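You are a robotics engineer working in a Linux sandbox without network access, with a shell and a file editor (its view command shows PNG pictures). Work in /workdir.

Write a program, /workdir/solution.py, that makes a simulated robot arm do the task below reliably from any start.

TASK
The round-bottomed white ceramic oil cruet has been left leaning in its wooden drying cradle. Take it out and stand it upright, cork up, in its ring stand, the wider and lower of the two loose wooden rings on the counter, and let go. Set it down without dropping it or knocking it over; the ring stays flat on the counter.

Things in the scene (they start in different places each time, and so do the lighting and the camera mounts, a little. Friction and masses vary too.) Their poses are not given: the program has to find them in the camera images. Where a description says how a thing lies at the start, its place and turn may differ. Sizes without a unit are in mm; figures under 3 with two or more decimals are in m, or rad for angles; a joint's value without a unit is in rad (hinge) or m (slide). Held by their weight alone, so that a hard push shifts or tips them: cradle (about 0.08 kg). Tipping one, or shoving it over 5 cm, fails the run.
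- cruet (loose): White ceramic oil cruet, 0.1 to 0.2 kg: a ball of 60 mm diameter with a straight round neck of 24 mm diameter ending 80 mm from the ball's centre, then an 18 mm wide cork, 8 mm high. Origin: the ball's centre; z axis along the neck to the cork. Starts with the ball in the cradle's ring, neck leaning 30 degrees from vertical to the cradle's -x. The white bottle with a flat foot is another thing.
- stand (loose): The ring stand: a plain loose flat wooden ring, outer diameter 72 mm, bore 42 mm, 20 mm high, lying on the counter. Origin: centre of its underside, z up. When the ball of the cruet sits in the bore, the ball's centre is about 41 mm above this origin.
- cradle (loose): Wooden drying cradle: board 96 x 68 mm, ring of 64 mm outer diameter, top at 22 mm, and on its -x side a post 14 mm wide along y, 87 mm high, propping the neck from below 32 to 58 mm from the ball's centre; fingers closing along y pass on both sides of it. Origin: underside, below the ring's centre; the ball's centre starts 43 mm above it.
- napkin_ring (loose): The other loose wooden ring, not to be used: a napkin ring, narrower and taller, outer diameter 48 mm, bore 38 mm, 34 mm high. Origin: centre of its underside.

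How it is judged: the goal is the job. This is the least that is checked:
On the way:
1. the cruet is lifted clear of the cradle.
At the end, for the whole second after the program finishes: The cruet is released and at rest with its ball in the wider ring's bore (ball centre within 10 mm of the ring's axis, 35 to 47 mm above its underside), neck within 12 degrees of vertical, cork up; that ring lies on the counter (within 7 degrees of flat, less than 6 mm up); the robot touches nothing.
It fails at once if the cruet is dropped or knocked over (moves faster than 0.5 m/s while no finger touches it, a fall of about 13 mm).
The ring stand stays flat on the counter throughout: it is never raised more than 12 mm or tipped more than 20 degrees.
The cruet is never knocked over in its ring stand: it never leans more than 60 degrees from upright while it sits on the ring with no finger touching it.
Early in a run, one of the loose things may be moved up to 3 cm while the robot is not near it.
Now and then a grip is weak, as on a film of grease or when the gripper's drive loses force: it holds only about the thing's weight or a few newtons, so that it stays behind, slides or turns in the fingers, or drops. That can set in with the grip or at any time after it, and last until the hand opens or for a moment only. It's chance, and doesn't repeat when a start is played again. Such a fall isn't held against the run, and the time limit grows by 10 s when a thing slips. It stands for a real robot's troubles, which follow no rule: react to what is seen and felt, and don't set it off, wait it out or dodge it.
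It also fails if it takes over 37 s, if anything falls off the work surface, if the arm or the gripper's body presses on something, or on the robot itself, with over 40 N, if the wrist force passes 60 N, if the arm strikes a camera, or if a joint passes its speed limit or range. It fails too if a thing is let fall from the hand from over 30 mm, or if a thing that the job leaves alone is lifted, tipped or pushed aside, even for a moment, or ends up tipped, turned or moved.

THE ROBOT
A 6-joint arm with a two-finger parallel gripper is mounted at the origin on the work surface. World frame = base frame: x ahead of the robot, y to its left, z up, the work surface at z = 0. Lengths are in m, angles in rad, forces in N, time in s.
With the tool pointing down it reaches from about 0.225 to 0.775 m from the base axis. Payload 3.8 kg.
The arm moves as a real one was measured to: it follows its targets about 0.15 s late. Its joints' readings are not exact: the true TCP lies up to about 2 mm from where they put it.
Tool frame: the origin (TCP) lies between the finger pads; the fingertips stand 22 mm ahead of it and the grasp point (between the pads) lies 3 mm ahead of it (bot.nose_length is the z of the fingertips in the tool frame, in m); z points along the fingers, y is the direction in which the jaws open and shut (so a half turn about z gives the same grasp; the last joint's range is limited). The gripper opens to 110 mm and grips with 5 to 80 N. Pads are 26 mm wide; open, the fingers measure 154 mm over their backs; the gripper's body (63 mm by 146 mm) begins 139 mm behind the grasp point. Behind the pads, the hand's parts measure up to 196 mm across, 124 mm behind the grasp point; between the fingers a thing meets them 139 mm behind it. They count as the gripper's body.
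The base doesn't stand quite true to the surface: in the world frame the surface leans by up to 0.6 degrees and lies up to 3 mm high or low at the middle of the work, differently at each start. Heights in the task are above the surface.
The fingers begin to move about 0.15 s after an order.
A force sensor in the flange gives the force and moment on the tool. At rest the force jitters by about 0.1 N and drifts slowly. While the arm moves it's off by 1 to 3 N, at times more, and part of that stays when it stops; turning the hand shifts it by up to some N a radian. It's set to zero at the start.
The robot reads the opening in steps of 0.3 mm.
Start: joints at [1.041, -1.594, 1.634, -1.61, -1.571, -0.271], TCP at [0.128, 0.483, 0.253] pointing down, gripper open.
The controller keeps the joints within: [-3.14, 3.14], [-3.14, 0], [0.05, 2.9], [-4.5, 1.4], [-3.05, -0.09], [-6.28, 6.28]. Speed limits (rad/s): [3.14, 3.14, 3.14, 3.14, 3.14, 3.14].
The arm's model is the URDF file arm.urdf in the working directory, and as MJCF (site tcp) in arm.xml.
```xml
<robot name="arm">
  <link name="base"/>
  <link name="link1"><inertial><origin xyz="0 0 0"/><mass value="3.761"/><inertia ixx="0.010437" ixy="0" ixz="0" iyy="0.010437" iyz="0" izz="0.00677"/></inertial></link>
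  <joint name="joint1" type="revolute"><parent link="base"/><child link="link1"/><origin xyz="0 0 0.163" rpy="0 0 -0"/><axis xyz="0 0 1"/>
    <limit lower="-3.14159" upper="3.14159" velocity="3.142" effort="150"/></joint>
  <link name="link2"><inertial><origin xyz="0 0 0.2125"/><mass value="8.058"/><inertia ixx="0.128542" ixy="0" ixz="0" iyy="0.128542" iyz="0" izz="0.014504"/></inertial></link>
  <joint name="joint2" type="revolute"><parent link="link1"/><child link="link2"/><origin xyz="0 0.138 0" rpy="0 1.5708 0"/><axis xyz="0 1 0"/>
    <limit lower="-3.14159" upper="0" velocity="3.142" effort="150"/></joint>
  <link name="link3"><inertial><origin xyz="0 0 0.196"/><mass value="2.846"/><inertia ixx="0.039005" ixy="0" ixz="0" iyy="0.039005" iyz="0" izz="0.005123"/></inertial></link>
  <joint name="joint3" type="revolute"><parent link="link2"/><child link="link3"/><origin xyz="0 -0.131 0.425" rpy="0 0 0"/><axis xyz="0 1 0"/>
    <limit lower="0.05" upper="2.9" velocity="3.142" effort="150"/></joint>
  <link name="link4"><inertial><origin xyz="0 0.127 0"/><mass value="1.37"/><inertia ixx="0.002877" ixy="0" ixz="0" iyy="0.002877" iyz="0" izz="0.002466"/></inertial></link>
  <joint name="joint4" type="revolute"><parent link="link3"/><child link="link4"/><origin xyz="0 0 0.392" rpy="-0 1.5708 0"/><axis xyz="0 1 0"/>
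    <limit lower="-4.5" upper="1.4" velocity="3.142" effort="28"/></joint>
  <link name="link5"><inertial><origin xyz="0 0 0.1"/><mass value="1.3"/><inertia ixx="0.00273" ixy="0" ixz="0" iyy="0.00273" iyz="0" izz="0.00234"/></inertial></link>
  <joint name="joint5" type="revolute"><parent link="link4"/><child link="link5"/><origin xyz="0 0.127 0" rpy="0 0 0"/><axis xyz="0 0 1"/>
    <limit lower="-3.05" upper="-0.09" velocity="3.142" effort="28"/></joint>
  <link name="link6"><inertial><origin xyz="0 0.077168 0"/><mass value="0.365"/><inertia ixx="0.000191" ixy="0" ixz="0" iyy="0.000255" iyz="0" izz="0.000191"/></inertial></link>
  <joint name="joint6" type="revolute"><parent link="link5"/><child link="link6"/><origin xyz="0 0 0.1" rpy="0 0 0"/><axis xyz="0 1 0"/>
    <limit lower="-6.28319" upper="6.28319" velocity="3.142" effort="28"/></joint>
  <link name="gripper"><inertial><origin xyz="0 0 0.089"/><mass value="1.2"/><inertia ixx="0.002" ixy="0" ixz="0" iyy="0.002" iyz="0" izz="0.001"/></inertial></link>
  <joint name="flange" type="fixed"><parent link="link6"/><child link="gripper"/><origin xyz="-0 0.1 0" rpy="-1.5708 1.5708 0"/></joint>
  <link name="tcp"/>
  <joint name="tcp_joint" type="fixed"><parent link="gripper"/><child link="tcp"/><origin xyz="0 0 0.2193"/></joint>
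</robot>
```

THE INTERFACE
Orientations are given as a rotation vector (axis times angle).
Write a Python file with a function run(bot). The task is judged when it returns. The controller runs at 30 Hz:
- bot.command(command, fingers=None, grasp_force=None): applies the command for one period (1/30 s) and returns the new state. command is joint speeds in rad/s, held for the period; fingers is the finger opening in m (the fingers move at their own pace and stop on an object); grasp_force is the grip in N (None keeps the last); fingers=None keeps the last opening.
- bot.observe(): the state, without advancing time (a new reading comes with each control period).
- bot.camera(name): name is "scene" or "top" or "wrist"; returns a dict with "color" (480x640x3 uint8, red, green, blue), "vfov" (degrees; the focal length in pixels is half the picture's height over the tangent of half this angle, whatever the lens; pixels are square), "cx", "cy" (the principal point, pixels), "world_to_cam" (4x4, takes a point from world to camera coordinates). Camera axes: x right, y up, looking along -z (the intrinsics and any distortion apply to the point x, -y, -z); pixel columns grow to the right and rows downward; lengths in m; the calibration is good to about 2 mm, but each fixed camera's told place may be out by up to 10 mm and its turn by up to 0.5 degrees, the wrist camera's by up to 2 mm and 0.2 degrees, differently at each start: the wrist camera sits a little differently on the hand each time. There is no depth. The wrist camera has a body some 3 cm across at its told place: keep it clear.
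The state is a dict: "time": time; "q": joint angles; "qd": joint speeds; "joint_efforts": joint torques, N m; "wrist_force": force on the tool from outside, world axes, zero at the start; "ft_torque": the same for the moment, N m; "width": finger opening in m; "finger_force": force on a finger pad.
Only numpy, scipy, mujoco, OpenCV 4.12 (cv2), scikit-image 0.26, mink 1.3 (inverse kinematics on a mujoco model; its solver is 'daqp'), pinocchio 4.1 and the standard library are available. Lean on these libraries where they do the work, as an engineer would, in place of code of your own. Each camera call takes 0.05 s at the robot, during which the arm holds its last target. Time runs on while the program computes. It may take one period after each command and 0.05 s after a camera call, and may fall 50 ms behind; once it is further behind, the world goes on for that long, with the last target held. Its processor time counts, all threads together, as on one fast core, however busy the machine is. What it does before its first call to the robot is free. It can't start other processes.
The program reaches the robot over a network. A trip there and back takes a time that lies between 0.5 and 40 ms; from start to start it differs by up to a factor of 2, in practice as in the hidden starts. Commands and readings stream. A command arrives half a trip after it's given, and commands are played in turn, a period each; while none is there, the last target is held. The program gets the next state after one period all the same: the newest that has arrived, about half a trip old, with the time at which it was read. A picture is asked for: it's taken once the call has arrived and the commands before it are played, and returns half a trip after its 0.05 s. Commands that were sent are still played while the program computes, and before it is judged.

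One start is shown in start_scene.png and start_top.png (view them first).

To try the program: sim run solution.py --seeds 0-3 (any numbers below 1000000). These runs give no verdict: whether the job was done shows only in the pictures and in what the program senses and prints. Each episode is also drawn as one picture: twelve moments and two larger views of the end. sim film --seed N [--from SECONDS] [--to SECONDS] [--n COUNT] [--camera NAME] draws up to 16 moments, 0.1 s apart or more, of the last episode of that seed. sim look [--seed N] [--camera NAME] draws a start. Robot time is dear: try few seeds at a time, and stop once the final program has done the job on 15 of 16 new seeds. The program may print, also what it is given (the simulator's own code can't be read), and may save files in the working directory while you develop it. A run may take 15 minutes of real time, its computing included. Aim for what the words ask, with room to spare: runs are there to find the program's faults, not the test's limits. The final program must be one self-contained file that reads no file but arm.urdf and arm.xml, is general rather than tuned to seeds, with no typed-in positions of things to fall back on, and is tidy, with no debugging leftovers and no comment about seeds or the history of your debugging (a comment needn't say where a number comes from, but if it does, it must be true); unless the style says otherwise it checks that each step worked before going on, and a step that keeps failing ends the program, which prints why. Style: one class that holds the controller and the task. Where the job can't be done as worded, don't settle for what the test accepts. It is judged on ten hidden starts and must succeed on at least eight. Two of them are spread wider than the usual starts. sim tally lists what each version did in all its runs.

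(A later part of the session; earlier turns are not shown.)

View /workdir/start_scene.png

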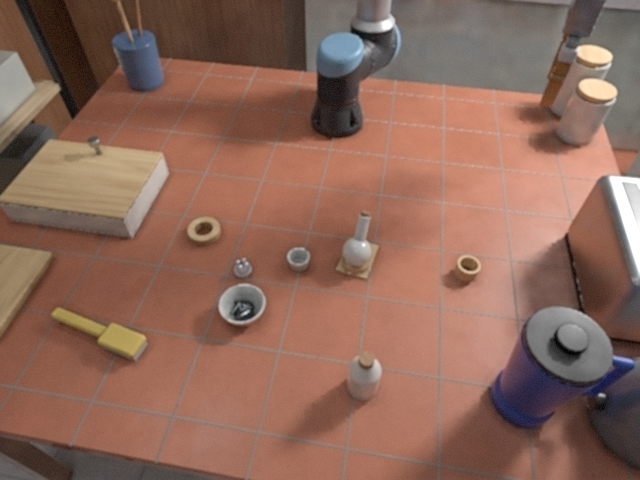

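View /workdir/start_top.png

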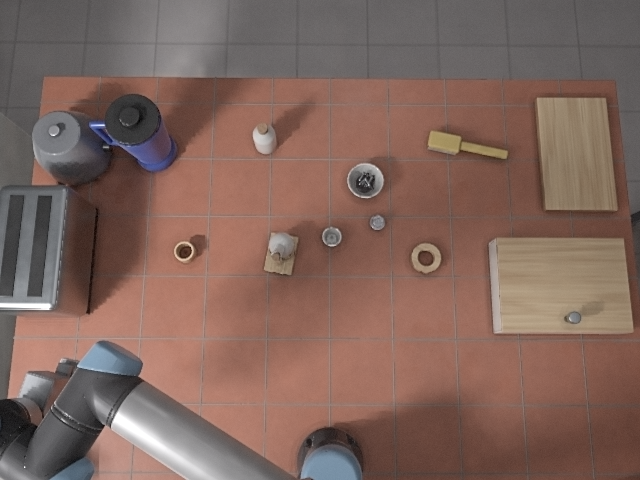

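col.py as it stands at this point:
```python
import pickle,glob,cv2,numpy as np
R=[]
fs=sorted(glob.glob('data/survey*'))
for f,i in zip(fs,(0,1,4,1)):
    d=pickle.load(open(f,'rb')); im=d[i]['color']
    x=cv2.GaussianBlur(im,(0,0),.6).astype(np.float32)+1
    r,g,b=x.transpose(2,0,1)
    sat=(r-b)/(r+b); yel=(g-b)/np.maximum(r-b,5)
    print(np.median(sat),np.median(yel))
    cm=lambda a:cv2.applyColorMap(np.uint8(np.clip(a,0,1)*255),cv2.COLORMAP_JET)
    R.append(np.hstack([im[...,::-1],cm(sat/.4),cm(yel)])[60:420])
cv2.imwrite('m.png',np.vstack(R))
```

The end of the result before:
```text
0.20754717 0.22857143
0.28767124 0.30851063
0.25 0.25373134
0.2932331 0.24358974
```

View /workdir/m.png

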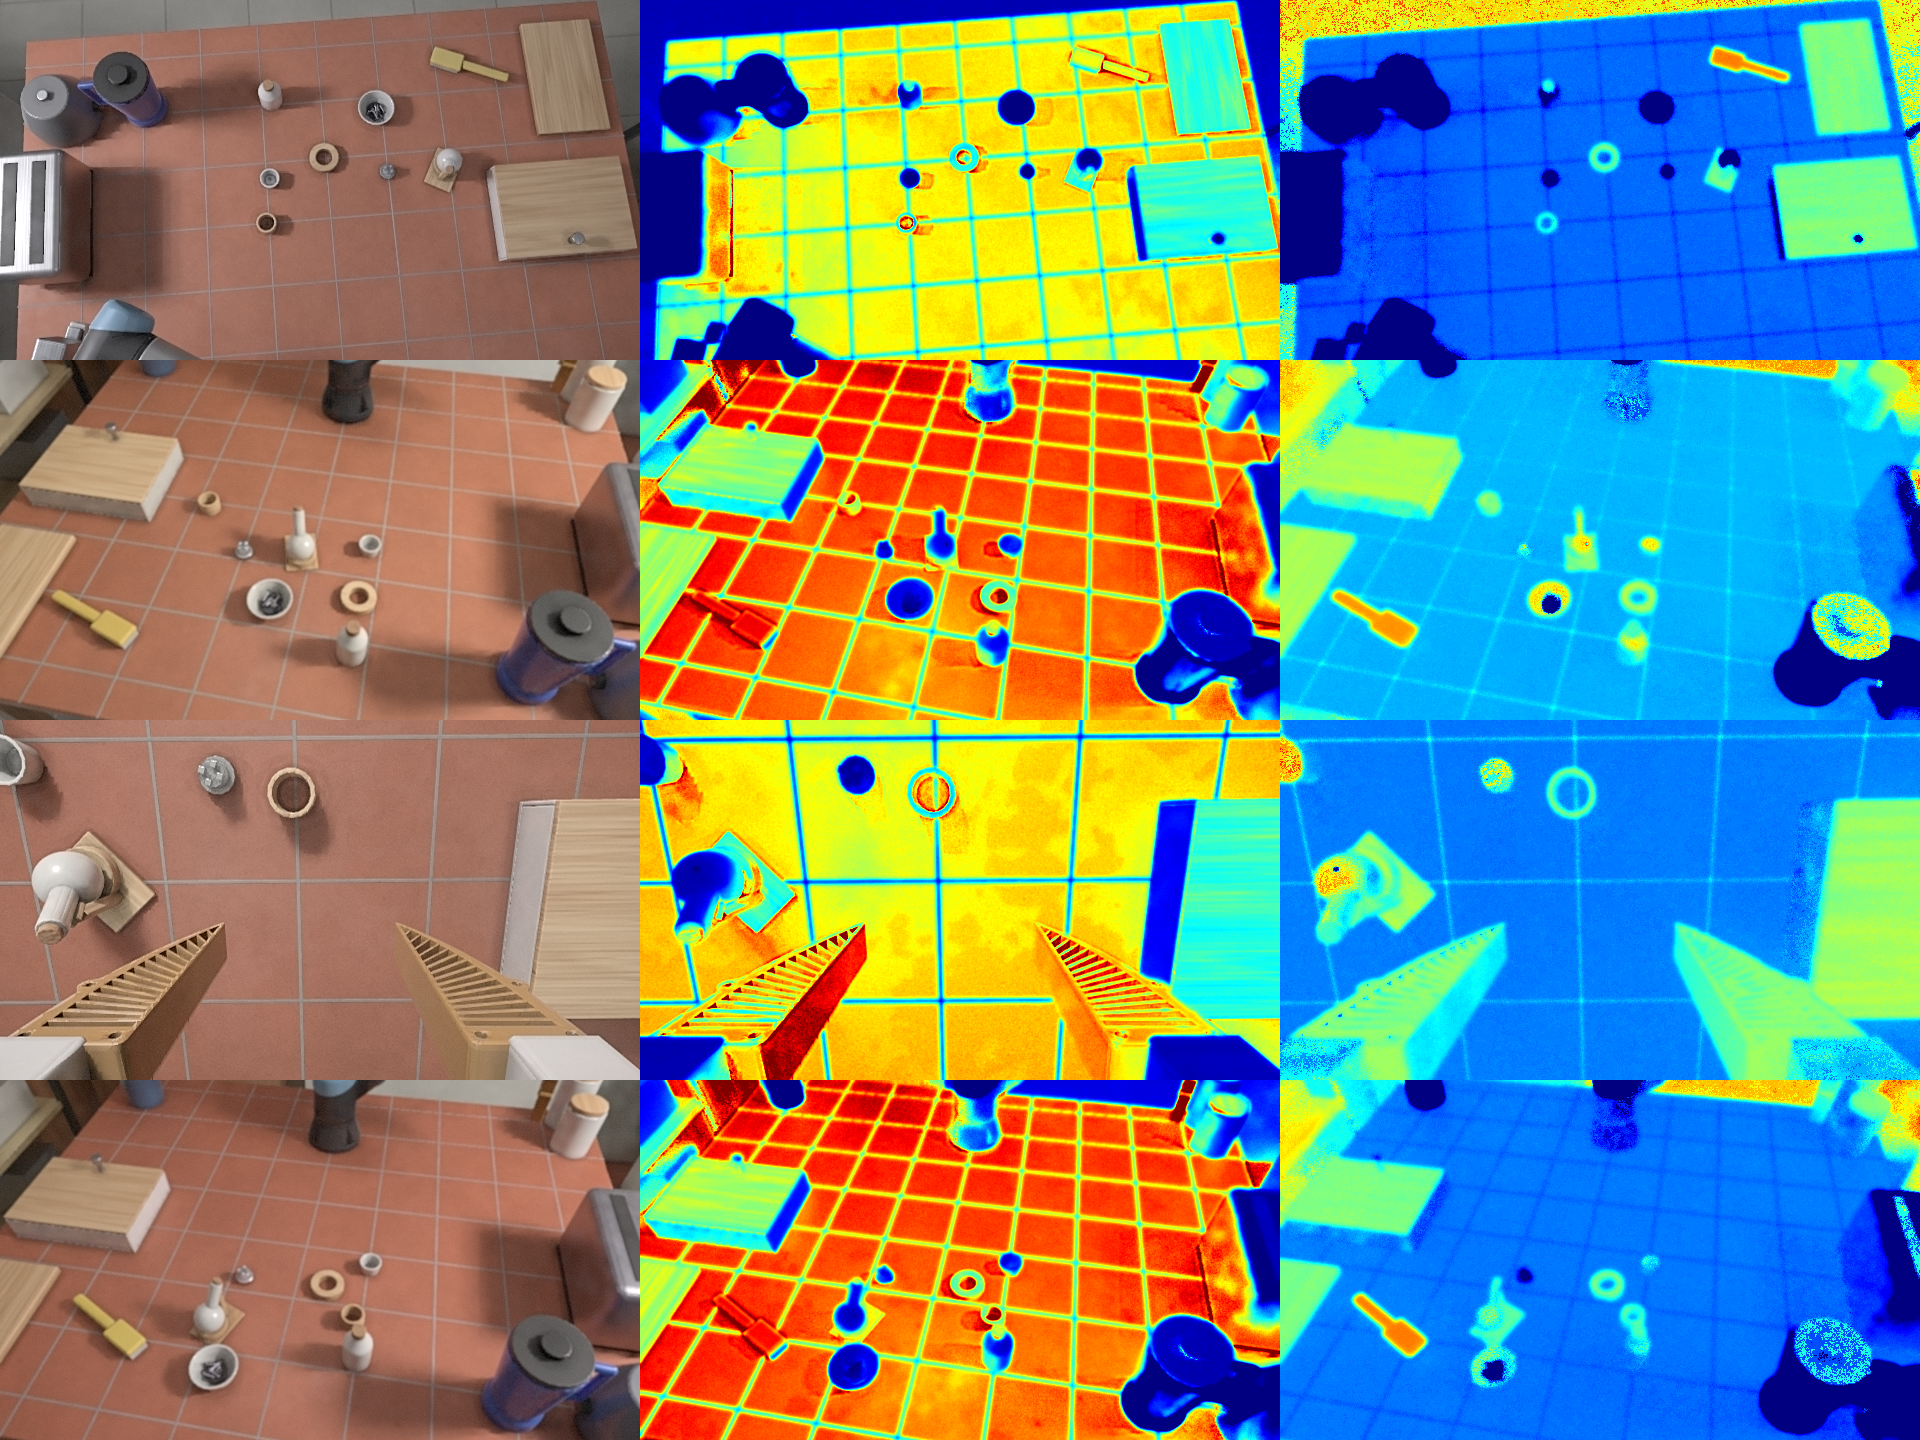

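```bash
cd /workdir; cat > col.py <<'E'
import pickle,glob,cv2,numpy as np
R=[]
fs=sorted(glob.glob('data/survey*'))
for k,i,u,v,h in ((0,0,447,225,30),(1,1,300,238,40),(2,4,75,235,64),(1,5,225,185,50),(0,5,480,190,50),(1,3,338,112,60),(3,1,210,285,40),(0,4,445,125,60)):
    d=pickle.load(open(fs[k],'rb')); im=d[i]['color']
    x=cv2.GaussianBlur(im,(0,0),.6).astype(np.float32)+1
    r,g,b=x.transpose(2,0,1)
    sat=(r-b)/(r+b); yel=(g-b)/np.maximum(r-b,5)
    m=(sat>.15)&(yel<.42); s0=np.median(sat[m]);k0=np.median(yel[m]); c0=np.median((r-b)[m])
    cm=lambda a:cv2.applyColorMap(np.uint8(np.clip(a,0,1)*255),cv2.COLORMAP_JET)
    R.append(np.vstack([cv2.resize(a[v-h:v+h,u-h:u+h],(240,240),interpolation=cv2.INTER_CUBIC) for a in [im[...,::-1],cm(sat/s0),cm((r-b)/c0),cm(((g-b)-k0*(r-b))/(r+b)/s0*3)]]))
cv2.imwrite('m.png',np.hstack(R))
E
python col.py
```

View /workdir/m.png

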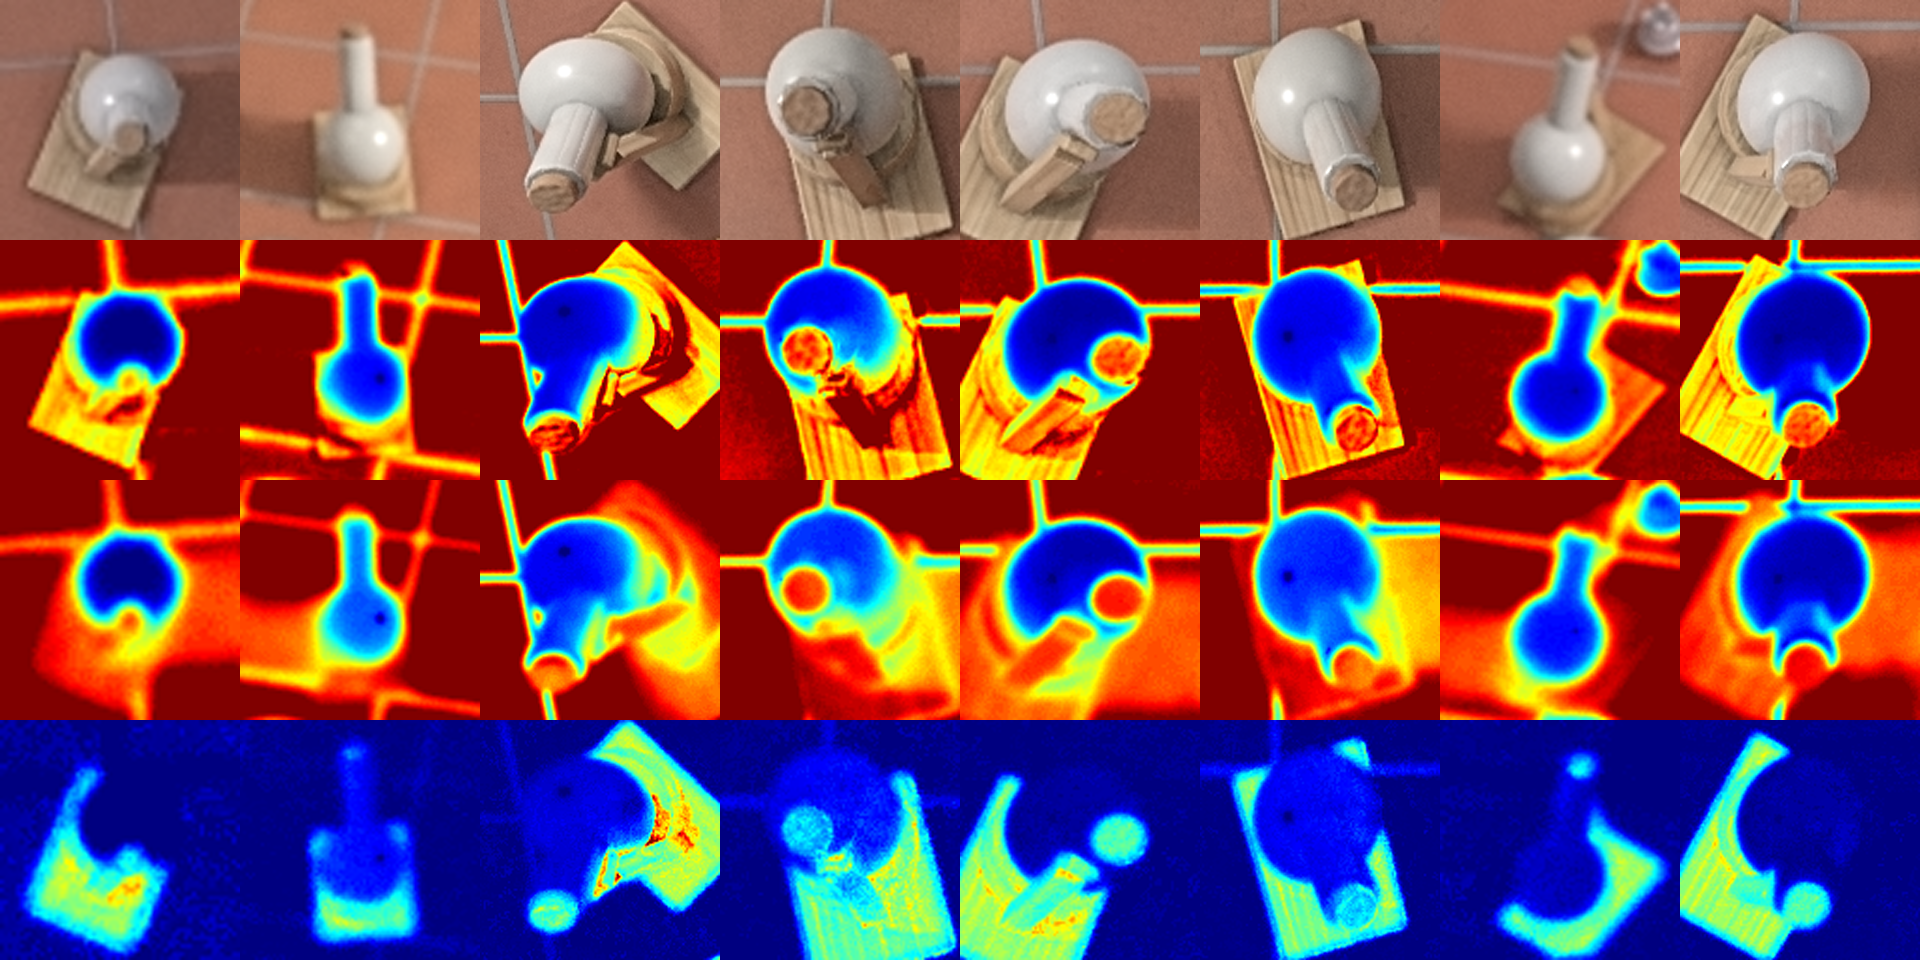

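```bash
cd /workdir; cat > solution.py <<'E'
"""Take the oil cruet out of its cradle and stand it upright in its ring stand.

The fixed cameras say roughly where things are; outlines fitted to wrist pictures say exactly.
The cruet is held by the neck, carried around the other things and lowered until it is felt to sit.
"""
from types import SimpleNamespace

import cv2
import mink
import mujoco
import numpy as np
from scipy import ndimage
from scipy.interpolate import CubicSpline
from scipy.optimize import least_squares
from scipy.spatial.transform import Rotation
from skimage.feature import peak_local_max
from skimage.graph import route_through_array

# The things (m). Places on the cruet are measured from the ball's centre along the neck.
BALL_R, NECK_R, CORK_R = 0.030, 0.012, 0.009
NECK_END, CORK_END = 0.080, 0.088
STAND_R, BORE_R, STAND_H, SEAT_H = 0.036, 0.021, 0.020, 0.041
RESTING_Z = 0.038           # between the ball's heights on the counter and in a ring

# The robot.
DT = 1 / 30
UP = np.array([0.0, 0.0, 1.0])
HAND_DOWN = np.diag([-1.0, 1.0, -1.0])
JOINT_SPEED = 2.0
GRIP_AT = 0.054             # the TCP's place on the neck
GRIP_FORCE = 35.0
OPENING = 0.066
LOOK_Z = 0.18               # TCP height for wrist pictures and for travel with an empty hand
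CARRY_Z = 0.09              # height of the ball's centre over free counter
TOUCH_FORCE = 3.0

# The map of the counter: rows run along x, columns along y.
CELL = 0.003
MAP_ORIGIN = np.array([0.0, -0.6])
MAP_SHAPE = (300, 400)


def unit(v):
    return v / np.maximum(np.linalg.norm(v, axis=-1, keepdims=True), 1e-9)


def normals(axis):
    """Two unit vectors at right angles to the axis and to each other, as rows."""
    x, y, z = axis
    k = 1 / (1 + z + 1e-9)
    return np.array([[1 - x * x * k, -x * y * k, -x], [-x * y * k, 1 - y * y * k, -y]])


def circle(axis, count):
    """Unit vectors spread evenly around the axis."""
    angles = np.arange(count) * (2 * np.pi / count)
    return np.column_stack([np.cos(angles), np.sin(angles)]) @ normals(axis)


def turn(rotvec):
    return Rotation.from_rotvec(rotvec).as_matrix()


def lean(axis):
    """The angle of a unit vector from the vertical."""
    return np.arccos(np.clip(axis[2], -1, 1))


def swing(axis):
    """The rotation vector that tips the vertical onto the axis."""
    return unit(np.cross(UP, axis)) * lean(axis)


def hand_rotation(tip, yaw):
    """The hand pointing down, its camera toward the bearing yaw, then tipped by a rotation vector."""
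    return turn(tip) @ turn(UP * yaw) @ HAND_DOWN


def hand_angles(rotation):
    """The inverse of hand_rotation."""
    tip = swing(-rotation[:, 2])
    flat = turn(-tip) @ rotation @ HAND_DOWN
    return tip, np.arctan2(flat[1, 0], flat[0, 0])


def bearing(v):
    return np.arctan2(v[1], v[0])


def wrap(angle):
    return (angle + np.pi) % (2 * np.pi) - np.pi


def sample(image, pixels):
    """Interpolated values at (column, row) positions."""
    return ndimage.map_coordinates(image, [pixels[..., 1], pixels[..., 0]], order=1, mode="nearest")


def cells(points):
    """Map indices of world points."""
    index = np.rint((points[..., :2] - MAP_ORIGIN) / CELL).astype(int)
    return tuple(np.moveaxis(np.clip(index, 0, np.array(MAP_SHAPE) - 1), -1, 0))


class CruetTask:
    """The controller and the task. A step that did not work raises RuntimeError."""

    def __init__(self, bot):
        cv2.setNumThreads(1)
        self.bot = bot
        self.model = mujoco.MjModel.from_xml_path("arm.xml")
        self.arm = mink.Configuration(self.model)
        self.tcp_task = mink.FrameTask("tcp", "site", position_cost=1.0, orientation_cost=0.3)
        self.neck_directions = np.vstack([
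            np.sin(tilt) * circle(UP, 1 + int(72 * np.sin(tilt))) + np.cos(tilt) * UP
            for tilt in np.radians(np.arange(0, 109, 6))])
        self.opening = OPENING
        self.views = {}         # the latest picture from each viewpoint, for the height map
        self.stand = None       # centre of the stand's underside
        self.ball = None        # the cruet's ball centre and neck direction in the world
        self.neck = None
        self.held = None        # the same two in the tool frame while the cruet is in the hand
        self.state = bot.observe()
        self.target = np.array(self.state["q"])

    # ---------------------------------------------------------------- motion

    def tool_pose(self, q=None):
        """The TCP's position and rotation at the given joints, or else at the commanded ones."""
        self.arm.update(self.target if q is None else q)
        pose = self.arm.get_transform_frame_to_world("tcp", "site").as_matrix()
        return pose[:3, 3], pose[:3, :3]

    def solve(self, position, rotation, q):
        """Joints near q that give the TCP this pose, or None if there are none."""
        self.arm.update(q)
        self.tcp_task.set_target(
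            mink.SE3.from_rotation_and_translation(mink.SO3.from_matrix(rotation), position))
        low, high = self.model.jnt_range.T
        for _ in range(12):
            step = mink.solve_ik(self.arm, [self.tcp_task], 1.0, "daqp", damping=1e-6, limits=[])
            size = np.abs(step).max()
            q = self.arm.q + step / max(1.0, size / 0.6)
            if np.any(q < low + 0.12) or np.any(q > high - 0.12):
                return None
            if size < 3e-3:
                return q
            self.arm.update(q)
        return None

    def step(self, q):
        self.state = self.bot.command((q - self.target) / DT, self.opening, GRIP_FORCE)
        self.target = q

    def wait(self, seconds):
        for _ in range(round(seconds / DT)):
            self.step(self.target)

    def settle(self):
        for _ in range(20):
            if np.abs(self.state["q"] - self.target).max() < 6e-4:
                break
            self.step(self.target)

    def move(self, points, rotation=None, speed=0.35, until=None):
        """Take the TCP, or the ball if it is held, through the points while turning the hand.

        Returns whether the condition `until` cut the move short.
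        """
        position, start = self.tool_pose()
        pivot = np.zeros(3) if self.held is None else self.held[0]
        points = np.vstack([position + start @ pivot, points])
        along = np.r_[0, np.cumsum(np.linalg.norm(np.diff(points, axis=0), axis=1) + 1e-9)]
        tip, yaw = hand_angles(start)
        end_tip, end_yaw = hand_angles(start if rotation is None else rotation)
        tipping, yawing = end_tip - tip, wrap(end_yaw - yaw)
        angle = np.hypot(np.linalg.norm(tipping), yawing)

        knots = np.linspace(0, 1, 4 + int(along[-1] / 0.02 + angle / 0.2))
        joints = [self.target]
        for u in knots[1:]:
            turned = hand_rotation(tip + u * tipping, yaw + u * yawing)
            point = np.array([np.interp(u * along[-1], along, column) for column in points.T])
            joints.append(self.solve(point - turned @ pivot, turned, joints[-1]))
            if joints[-1] is None:
                raise RuntimeError("the arm cannot reach along the planned path")
        path = CubicSpline(knots, joints)

        turn_rate, gentleness = (1.4, 1.7) if self.held is None else (0.7, 3.5)
        duration = max(0.3, along[-1] / speed, gentleness * np.sqrt(along[-1]), angle / turn_rate,
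                       np.sqrt(angle), np.pi / 2 * np.abs(path(knots, 1)).max() / JOINT_SPEED)
        for phase in np.linspace(0, np.pi, int(duration / DT) + 2)[1:]:
            self.step(path((1 - np.cos(phase)) / 2))
            if self.held is not None and not self.neck_in_jaws():
                raise RuntimeError("the cruet slipped out of the fingers")
            if until is not None and until():
                return True
        return False

    def neck_in_jaws(self):
        return abs(self.state["width"] - 2 * NECK_R) < 0.008

    def resting_force(self):
        """The force sensor's present offset."""
        self.settle()
        readings = []
        for _ in range(3):
            self.step(self.target)
            readings.append(self.state["wrist_force"])
        return np.mean(readings, axis=0)

    def set_fingers(self, opening):
        """Order an opening and wait for the fingers to stop."""
        self.opening = opening
        self.wait(0.3)
        for _ in range(15):
            before = self.state["width"]
            self.wait(0.1)
            if abs(self.state["width"] - before) < 0.0005:
                break

    # -------------------------------------------------------------- pictures

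    def look(self, camera):
        """A picture with its geometry and its colour maps, scaled to the counter's own colour."""
        self.settle()
        shot = self.bot.camera(camera)
        focal = shot["color"].shape[0] / 2 / np.tan(np.radians(shot["vfov"]) / 2)
        intrinsics = np.array([[focal, 0, -shot["cx"]], [0, -focal, -shot["cy"]], [0, 0, -1]])
        extrinsics = np.asarray(shot["world_to_cam"])
        view = SimpleNamespace(matrix=intrinsics @ extrinsics[:3], width=self.state["width"],
                               eye=np.linalg.inv(extrinsics)[:3, 3],
                               tool=self.tool_pose(self.state["q"]))
        view.hand = np.zeros(shot["color"].shape[:2], np.uint8)
        if camera == "wrist":
            self.draw_hand(view)

        red, green, blue = cv2.split(cv2.GaussianBlur(np.float32(shot["color"]) + 1, (0, 0), 0.6))
        warmth, yellow = (red - blue) / (red + blue), (green - blue) / (red + blue)
        some_warmth, some_yellow = warmth[::6, ::6], yellow[::6, ::6]
        tiles = (some_warmth > 0.12) & (some_yellow < 0.45 * some_warmth)
        if not tiles.any():
            raise RuntimeError(f"the {camera} camera does not see the counter")
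        tile_warmth = np.median(some_warmth[tiles])
        tile_hue = np.median(some_yellow[tiles] / some_warmth[tiles])
        view.pale = 1 - np.minimum(warmth / tile_warmth, 1.1)
        view.bright = np.log(green)
        view.white = np.clip((view.pale - 0.35) / 0.3, 0, 1)
        view.wood = np.clip((yellow - tile_hue * warmth) / tile_warmth / 0.15, 0, 1)
        view.thing = np.uint8((view.pale > 0.4) | (view.wood > 0.5) | (view.hand > 0))
        view.wood *= 1 - view.white
        return view

    def draw_hand(self, view):
        """Mark the pixels that the fingers and their carriage cover."""
        position, rotation = view.tool
        sections = [(0.024, 0.011, 0.004), (-0.10, 0.020, 0.034)]   # z, half width, thickness
        parts = [[(x, side * (view.width / 2 + y), z) for z, half, thick in sections
                  for x in (-half, half) for y in (-0.002, thick)] for side in (-1, 1)]
        parts.append([(x, y, -0.10) for x in (-0.020, 0.06) for y in (-0.13, 0.13)])
        for corners in parts:
            pixels = self.project(view, np.array(corners) @ rotation.T + position)
            cv2.fillConvexPoly(view.hand, cv2.convexHull(np.int32(np.rint(pixels))), 1)

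    @staticmethod
    def project(view, points):
        image = points @ view.matrix[:, :3].T + view.matrix[:, 3]
        return image[..., :2] / image[..., 2:]

    def in_sight(self, view, points):
        """Which points are inside the picture and not behind a finger."""
        pixels = self.project(view, points)
        inside = np.all((pixels > 4) & (pixels < np.array(view.hand.shape[::-1]) - 5), axis=-1)
        position, rotation = view.tool
        between = np.abs((points - position) @ rotation[:, 1]) < view.width / 2 + 0.002
        return inside & (between | (sample(view.hand, pixels) == 0))

    @staticmethod
    def ray_gap(eye, points, centre):
        """How far the lines of sight through the points pass from a centre."""
        return np.linalg.norm(np.cross(unit(points - eye), centre - eye), axis=-1)

    @staticmethod
    def rectify(view, image, z, outside=0):
        """The image as it falls on the map at height z."""
        plane = np.array([[0, CELL, MAP_ORIGIN[0]], [CELL, 0, MAP_ORIGIN[1]], [0, 0, z], [0, 0, 1]])
        return cv2.warpPerspective(image, view.matrix @ plane, MAP_SHAPE[::-1], borderValue=outside,
                                   flags=cv2.INTER_LINEAR | cv2.WARP_INVERSE_MAP)

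    def match_ring(self, view, image, z, inner, outer):
        """A map of how well the image shows a level ring (or disc) of these radii at height z."""
        half = int((outer + 0.012) / CELL)
        radius = np.hypot(*np.mgrid[-half:half + 1, -half:half + 1]) * CELL
        ring = (radius >= inner) & (radius <= outer)
        rest = ~ring & (radius <= half * CELL)
        return cv2.filter2D(self.rectify(view, image, z), -1, ring / ring.sum() - rest / rest.sum())

    def height_map(self):
        """Upper bounds on the heights of things: space is free where a view sees counter behind it."""
        heights = np.zeros(MAP_SHAPE, np.float32)
        solid = np.ones(MAP_SHAPE, np.uint8)
        kernel = np.ones((3, 3), np.uint8)
        for z in np.arange(0.005, 0.26, 0.015):
            solid = cv2.dilate(solid, kernel, iterations=2)
            for view in self.views.values():
                solid &= self.rectify(view, view.thing, z, outside=1)
            solid = cv2.morphologyEx(solid, cv2.MORPH_OPEN, kernel)
            heights[solid > 0] = z + 0.015
        return heights

    # ------------------------------------------------- finding and measuring

    def search_stand(self, view, near=None):
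        """The stand's rough place: anywhere, or close to where it was."""
        score = self.match_ring(view, view.wood, STAND_H, BORE_R, STAND_R)
        places = MAP_ORIGIN + CELL * np.moveaxis(np.indices(MAP_SHAPE), 0, -1)
        if near is not None:
            score[np.linalg.norm(places - near[:2], axis=-1) > 0.06] = 0
        best = np.unravel_index(score.argmax(), MAP_SHAPE)
        print('   stand score', score[best]) #DBG
        if score[best] < 0.4:
            raise RuntimeError("the ring stand is not to be seen")
        return np.r_[places[best], 0.0]

    def search_ball(self, view, guess, reach):
        """The best place for the ball across the line of sight to a guess, and its score."""
        sight = unit(view.eye - guess)
        steps = np.arange(-reach, reach + 1e-6, 0.003)
        centres = guess + np.stack(np.meshgrid(steps, steps), -1).reshape(-1, 2) @ normals(sight)
        spokes = np.multiply.outer(BALL_R * np.array([0.3, 0.65, 0.87, 1.13, 1.3]), circle(sight, 16))
        white = sample(view.white, self.project(view, centres[:, None, None] + spokes))
        scores = white.mean(axis=2) @ [0.2, 0.3, 0.5, -0.6, -0.4]
        return centres[scores.argmax()], scores.max()

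    def score_necks(self, view, ball, necks):
        """For each direction, how well the view shows a white neck with free flanks and a cork."""
        sides = unit(np.cross(necks, view.eye - ball))

        def probe(stations, offsets):
            points = np.stack([ball + s * necks + o * sides for s in stations for o in offsets], 1)
            over_ball = self.ray_gap(view.eye, points, ball) < BALL_R
            return sample(view.white, self.project(view, points)), over_ball

        stations = (0.04, 0.05, 0.06, 0.07)
        shaft, _ = probe(stations, (-0.007, 0, 0.007))
        flanks, over_ball = probe(stations, (-0.018, 0.018))
        cork, _ = probe((0.086, 0.09), (-0.004, 0.004))
        return shaft.mean(axis=1) - (flanks * ~over_ball).mean(axis=1) - 0.7 * cork.mean(axis=1)

    def search_cruet(self, views, guesses, reach):
        """The rough ball centre and neck direction that best explain the views, near some guess."""
        found = []
        for guess in guesses:
            balls, ball_scores = zip(*(self.search_ball(view, guess, reach) for view in views))
            scores = np.mean(ball_scores) + np.mean(
                [self.score_necks(view, ball, self.neck_directions)
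                 for view, ball in zip(views, balls)], axis=0)
            found.append((scores.max(), balls[0], self.neck_directions[scores.argmax()]))
        print('   cruet scores', np.sort([f[0] for f in found])[::-1][:3]) #DBG
        score, ball, neck = max(found, key=lambda entry: entry[0], default=(0, None, None))
        if score < 1.0:
            raise RuntimeError("the cruet is not to be seen")
        return ball, neck

    def cruet_outline(self, eye, ball, neck):
        """Points on the border of the white ceramic, directions out of it, and which ones show."""
        distance = np.linalg.norm(eye - ball)
        sight = (eye - ball) / distance
        spokes = circle(sight, 48)
        ratio = BALL_R / distance
        rim = ball + BALL_R * (ratio * sight + np.sqrt(1 - ratio ** 2) * spokes)
        spine = ball + np.outer(np.linspace(0.032, NECK_END - 0.004, 10), neck)
        rim_shows = self.ray_gap(eye, rim[:, None], spine).min(axis=1) > NECK_R + 0.003

        sides = np.repeat(np.outer([-1, 1], unit(np.cross(neck, sight))), len(spine), axis=0)
        flanks = np.tile(spine, (2, 1)) + NECK_R * sides
        flanks_show = self.ray_gap(eye, flanks, ball) > BALL_R + 0.003

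        radial = circle(neck, 20)
        cork_sight = unit(eye - ball - NECK_END * neck)
        facing = radial @ cork_sight > 0
        cork = ball + np.outer(np.where(facing, NECK_END, CORK_END), neck) + CORK_R * radial
        inward = unit(np.cross(cork_sight, np.cross(neck, radial)))
        on_white = facing | (self.ray_gap(eye, cork, ball) < BALL_R - 0.003)
        return (np.vstack([rim, flanks, cork]), np.vstack([spokes, sides, inward]),
                np.r_[rim_shows, flanks_show, on_white & (neck @ cork_sight > 0)])

    def find_edges(self, view, image, outline, reach):
        """Where the image falls most steeply across each showing point of an outline."""
        points, outward, shows = outline
        index = np.flatnonzero(shows & self.in_sight(view, points))
        pixels = self.project(view, points[index])
        across = unit(self.project(view, (points + 0.001 * outward)[index]) - pixels)
        offsets = np.arange(-reach - 1, reach + 1.1, 0.25)
        profiles = sample(image, pixels[:, None] + offsets[:, None] * across[:, None])
        fall = profiles[:, :-8] - profiles[:, 8:]
        shift = offsets[4:-4][fall.argmax(axis=1)]
        clear = (fall.max(axis=1) > 0.08) & (np.abs(shift) < reach)
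        return SimpleNamespace(index=index[clear], across=across[clear], sought=len(index),
                               pixels=(pixels + shift[:, None] * across)[clear])

    def fit(self, name, views, feature, outline, spread):
        """Fit outline(eye, change) to the views' edges; spread is the change's likely size."""
        def misses(change, edges):
            return np.concatenate([
                np.sum((self.project(view, outline(view.eye, change)[0][edge.index]) - edge.pixels)
                       * edge.across, axis=1) for view, edge in zip(views, edges)])

        def residuals(scaled, edges, weights):
            return np.r_[weights * misses(scaled * spread, edges), scaled]

        scaled = np.zeros(len(spread))
        for reach in (8, 6, 4, 3, 2):
            edges = [self.find_edges(view, getattr(view, feature), outline(view.eye, scaled * spread),
                                     reach) for view in views]
            weights = 1 / np.hypot(1, misses(scaled * spread, edges) / (reach / 3))
            scaled = least_squares(residuals, scaled, args=(edges, weights), method="lm",
                                   ftol=0.05, xtol=0.05).x
        matched = np.sum(np.abs(misses(scaled * spread, edges)) < 1.2)
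        print('   fit', name, len(views), matched, sum(edge.sought for edge in edges), scaled * spread) #DBG
        self.dbg(views, outline, scaled * spread, edges) #DBG
        if matched < max(12, 0.5 * sum(edge.sought for edge in edges)):
            raise RuntimeError(f"the {name}'s outline does not match the picture")
        return scaled * spread

    def measure_cruet(self, views, ball, neck):
        """The exact ball centre and neck direction, from rough ones."""
        def pose(change):
            return ball + change[:3], unit(neck + change[3:] @ normals(neck))

        return pose(self.fit("cruet", views, "pale",
                             lambda eye, change: self.cruet_outline(eye, *pose(change)),
                             np.array([0.01, 0.01, 0.005, 0.2, 0.2])))

    def measure_stand(self, view, stand):
        """The stand's exact place, from the two edges of its top face."""
        spokes = circle(UP, 40)
        rims = stand + STAND_H * UP + np.vstack([STAND_R * spokes, BORE_R * spokes])
        outward = np.vstack([spokes, -spokes])
        shows = self.ray_gap(view.eye, rims, self.ball) > BALL_R + 0.004
        return stand + self.fit("stand", [view], "bright",
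                                lambda eye, change: (rims + change, outward, shows),
                                np.array([0.01, 0.01, 0.003]))

    def dbg(self, *a): pass #DBG
#TASK
E
cat > off.py <<'E'
import pickle,glob,cv2,numpy as np,time,mujoco
from solution import *
np.set_printoptions(precision=4,suppress=True)
Q0=np.array([1.041, -1.594, 1.634, -1.61, -1.571, -0.271])
class B:
    def observe(s): return {'q':Q0,'width':.11}
    def camera(s,n): return s.v
tiles=[]
def dbg(self,views,outline,ch,edges):
    for v,e in zip(views,edges):
        P,_,sh=outline(v.eye,ch); px=self.project(v,P); c=(px.min(0)+px.max(0))/2; h=np.ptp(px,axis=0).max()/2+12; k=160/h
        im=cv2.warpAffine(v.img,np.array([[k,0,160-k*c[0]],[0,k,160-k*c[1]]]),(320,320),flags=cv2.INTER_CUBIC)
        for p in px[sh]: cv2.circle(im,tuple(np.int32((p-c)*k+160.5)),1,(0,255,0),-1)
        for p in e.pixels: cv2.circle(im,tuple(np.int32((p-c)*k+160.5)),1,(0,0,255),-1)
        tiles.append(im)
CruetTask.dbg=dbg
H=[]
for f in sorted(glob.glob('data/survey*')):
    d=pickle.load(open(f,'rb')); b=B(); t=CruetTask(b); V=[]
    for v in d:
        b.v=v; q=t.solve(v['T'][:3,3],v['T'][:3,:3],t.target); t.target=q; t.state['q']=q
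        t0=time.process_time(); V.append(t.look(v['name'])); V[-1].img=v['color']
    t1=time.process_time()
    st=t.search_stand(V[0])
    pk=peak_local_max(t.match_ring(V[0],V[0].white,RESTING_Z,0,BALL_R),min_distance=10,threshold_abs=.35,num_peaks=8)
    ball,neck=t.search_cruet(V[:2],[np.r_[MAP_ORIGIN+CELL*p,RESTING_Z] for p in pk],.024); t.ball=ball
    print(f,'look',t1-t0,'search',time.process_time()-t1,st,ball,neck)
    W=[v for v in V[2:7] if t.in_sight(v,ball+.035*circle(UP,8)).all()]
    for v in W:
        try:
            b1,n1=t.search_cruet([v,V[1]],[ball*[1,1,0]+UP*RESTING_Z],.048); b1,n1=t.measure_cruet([v],b1,n1); print(b1,np.degrees([lean(n1),bearing(n1)]))
        except RuntimeError as e: print(e)
    t0=time.process_time();n=len(tiles);b1,n1=t.measure_cruet(W,b1,n1); del tiles[n:];print('ALL',b1,np.degrees([lean(n1),bearing(n1)]),time.process_time()-t0)
    for v in V[2:7]:
        if t.in_sight(v,st+.04*circle(UP,8)).all(): print('stand',t.measure_stand(v,t.search_stand(v,st)))
    t.views={i:V[i] for i in (0,1,3,6)};t0=time.process_time();h=t.height_map();print('hm',time.process_time()-t0)
    H.append(cv2.applyColorMap(np.uint8(np.clip(h/.15,0,1)*255)[::-1,::-1],cv2.COLORMAP_JET))
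while len(tiles)%6: tiles.append(tiles[0]*0)
cv2.imwrite('m.png',np.vstack([np.hstack(tiles[i:i+6]) for i in range(0,len(tiles),6)])[...,::-1])
im=V[3].img.copy(); im[V[3].hand>0,1]=200
cv2.imwrite('h.png',np.hstack([np.vstack([np.hstack(H[:2]),np.hstack(H[2:])]),cv2.resize(im[...,::-1],(800,600))]))
E
python off.py
```

View /workdir/m.png

View /workdir/h.png

```text
   stand score 0.45914447
   cruet scores [1.6894 1.2684 1.249 ]
data/survey_1799188155.227.pkl look 0.00438281000000007 search 0.06855638999999991 [0.582 0.003 0.   ] [ 0.5491 -0.2911  0.0373] [-0.4698  0.171   0.866 ]
   cruet scores [1.7558]
   fit cruet 1 52 55 [ 0.0006 -0.0017  0.0027 -0.022  -0.0222]
[ 0.5318 -0.2931  0.0385] [ 30.4972 153.4151]
   cruet scores [1.5986]
   fit cruet 1 32 48 [-0.0056  0.0016  0.0032  0.      0.    ]
[ 0.5323 -0.2933  0.0374] [ 18.     140.8696]
   fit cruet 2 64 97 [-0.0005  0.0004  0.0013  0.      0.    ]
ALL [ 0.5318 -0.2929  0.0387] [ 18.     140.8696] 0.05123626000000003
   stand score 0.74399966
   fit stand 1 72 80 [ 0.0009  0.0013 -0.0046]
stand [ 0.5859  0.0163 -0.0046]
   stand score 0.6816404
   fit stand 1 80 80 [ 0.0028  0.0062 -0.006 ]
stand [ 0.5848  0.0182 -0.006 ]
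   stand score 0.59801364
   fit stand 1 77 80 [ 0.0065  0.0046 -0.0052]
stand [ 0.5855  0.0166 -0.0052]
   stand score 0.6109602
   fit stand 1 76 80 [ 0.008  -0.0029 -0.0044]
stand [ 0.587   0.0151 -0.0044]
hm 0.04750305999999993
   stand score 0.35651085
Traceback (most recent call last):
  File "/workdir/off.py", line 24, in <module>
    st=t.search_stand(V[0])
  File "/workdir/solution.py", line 322, in search_stand
    raise RuntimeError("the ring stand is not to be seen")
RuntimeError: the ring stand is not to be seen
```

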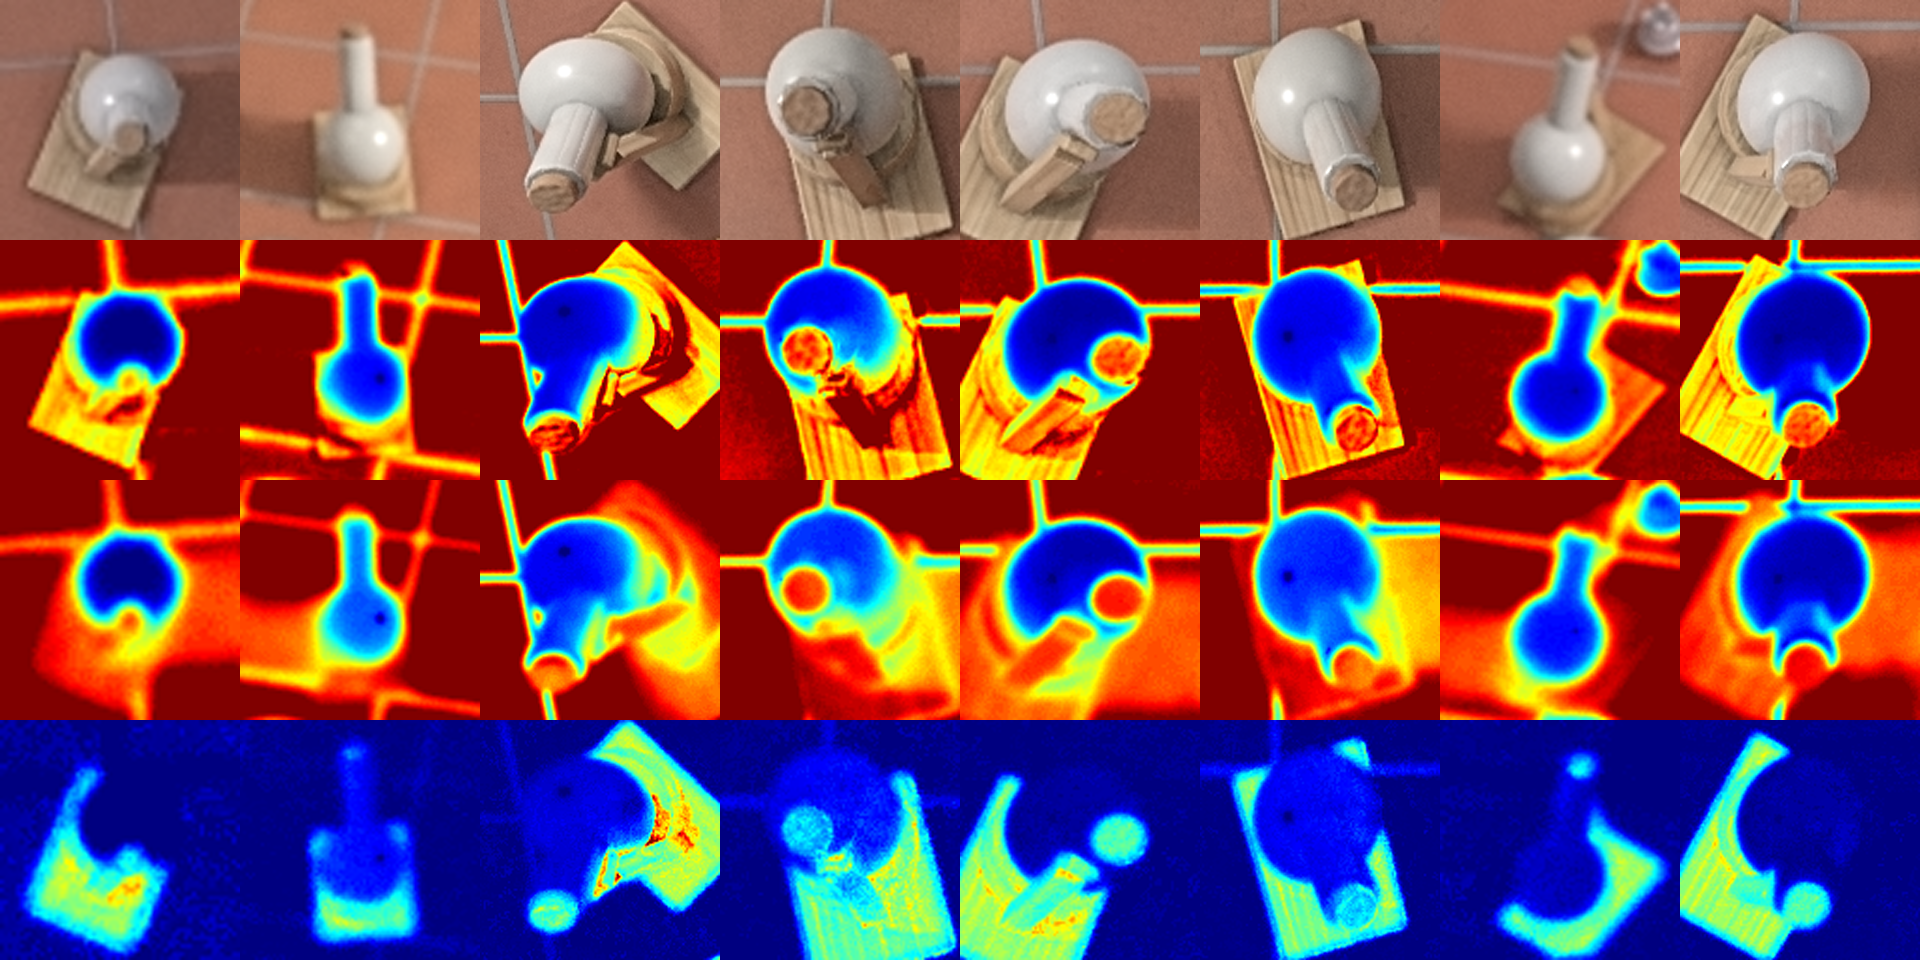

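```text
The path /workdir/h.png does not exist. Please provide a valid path.
```

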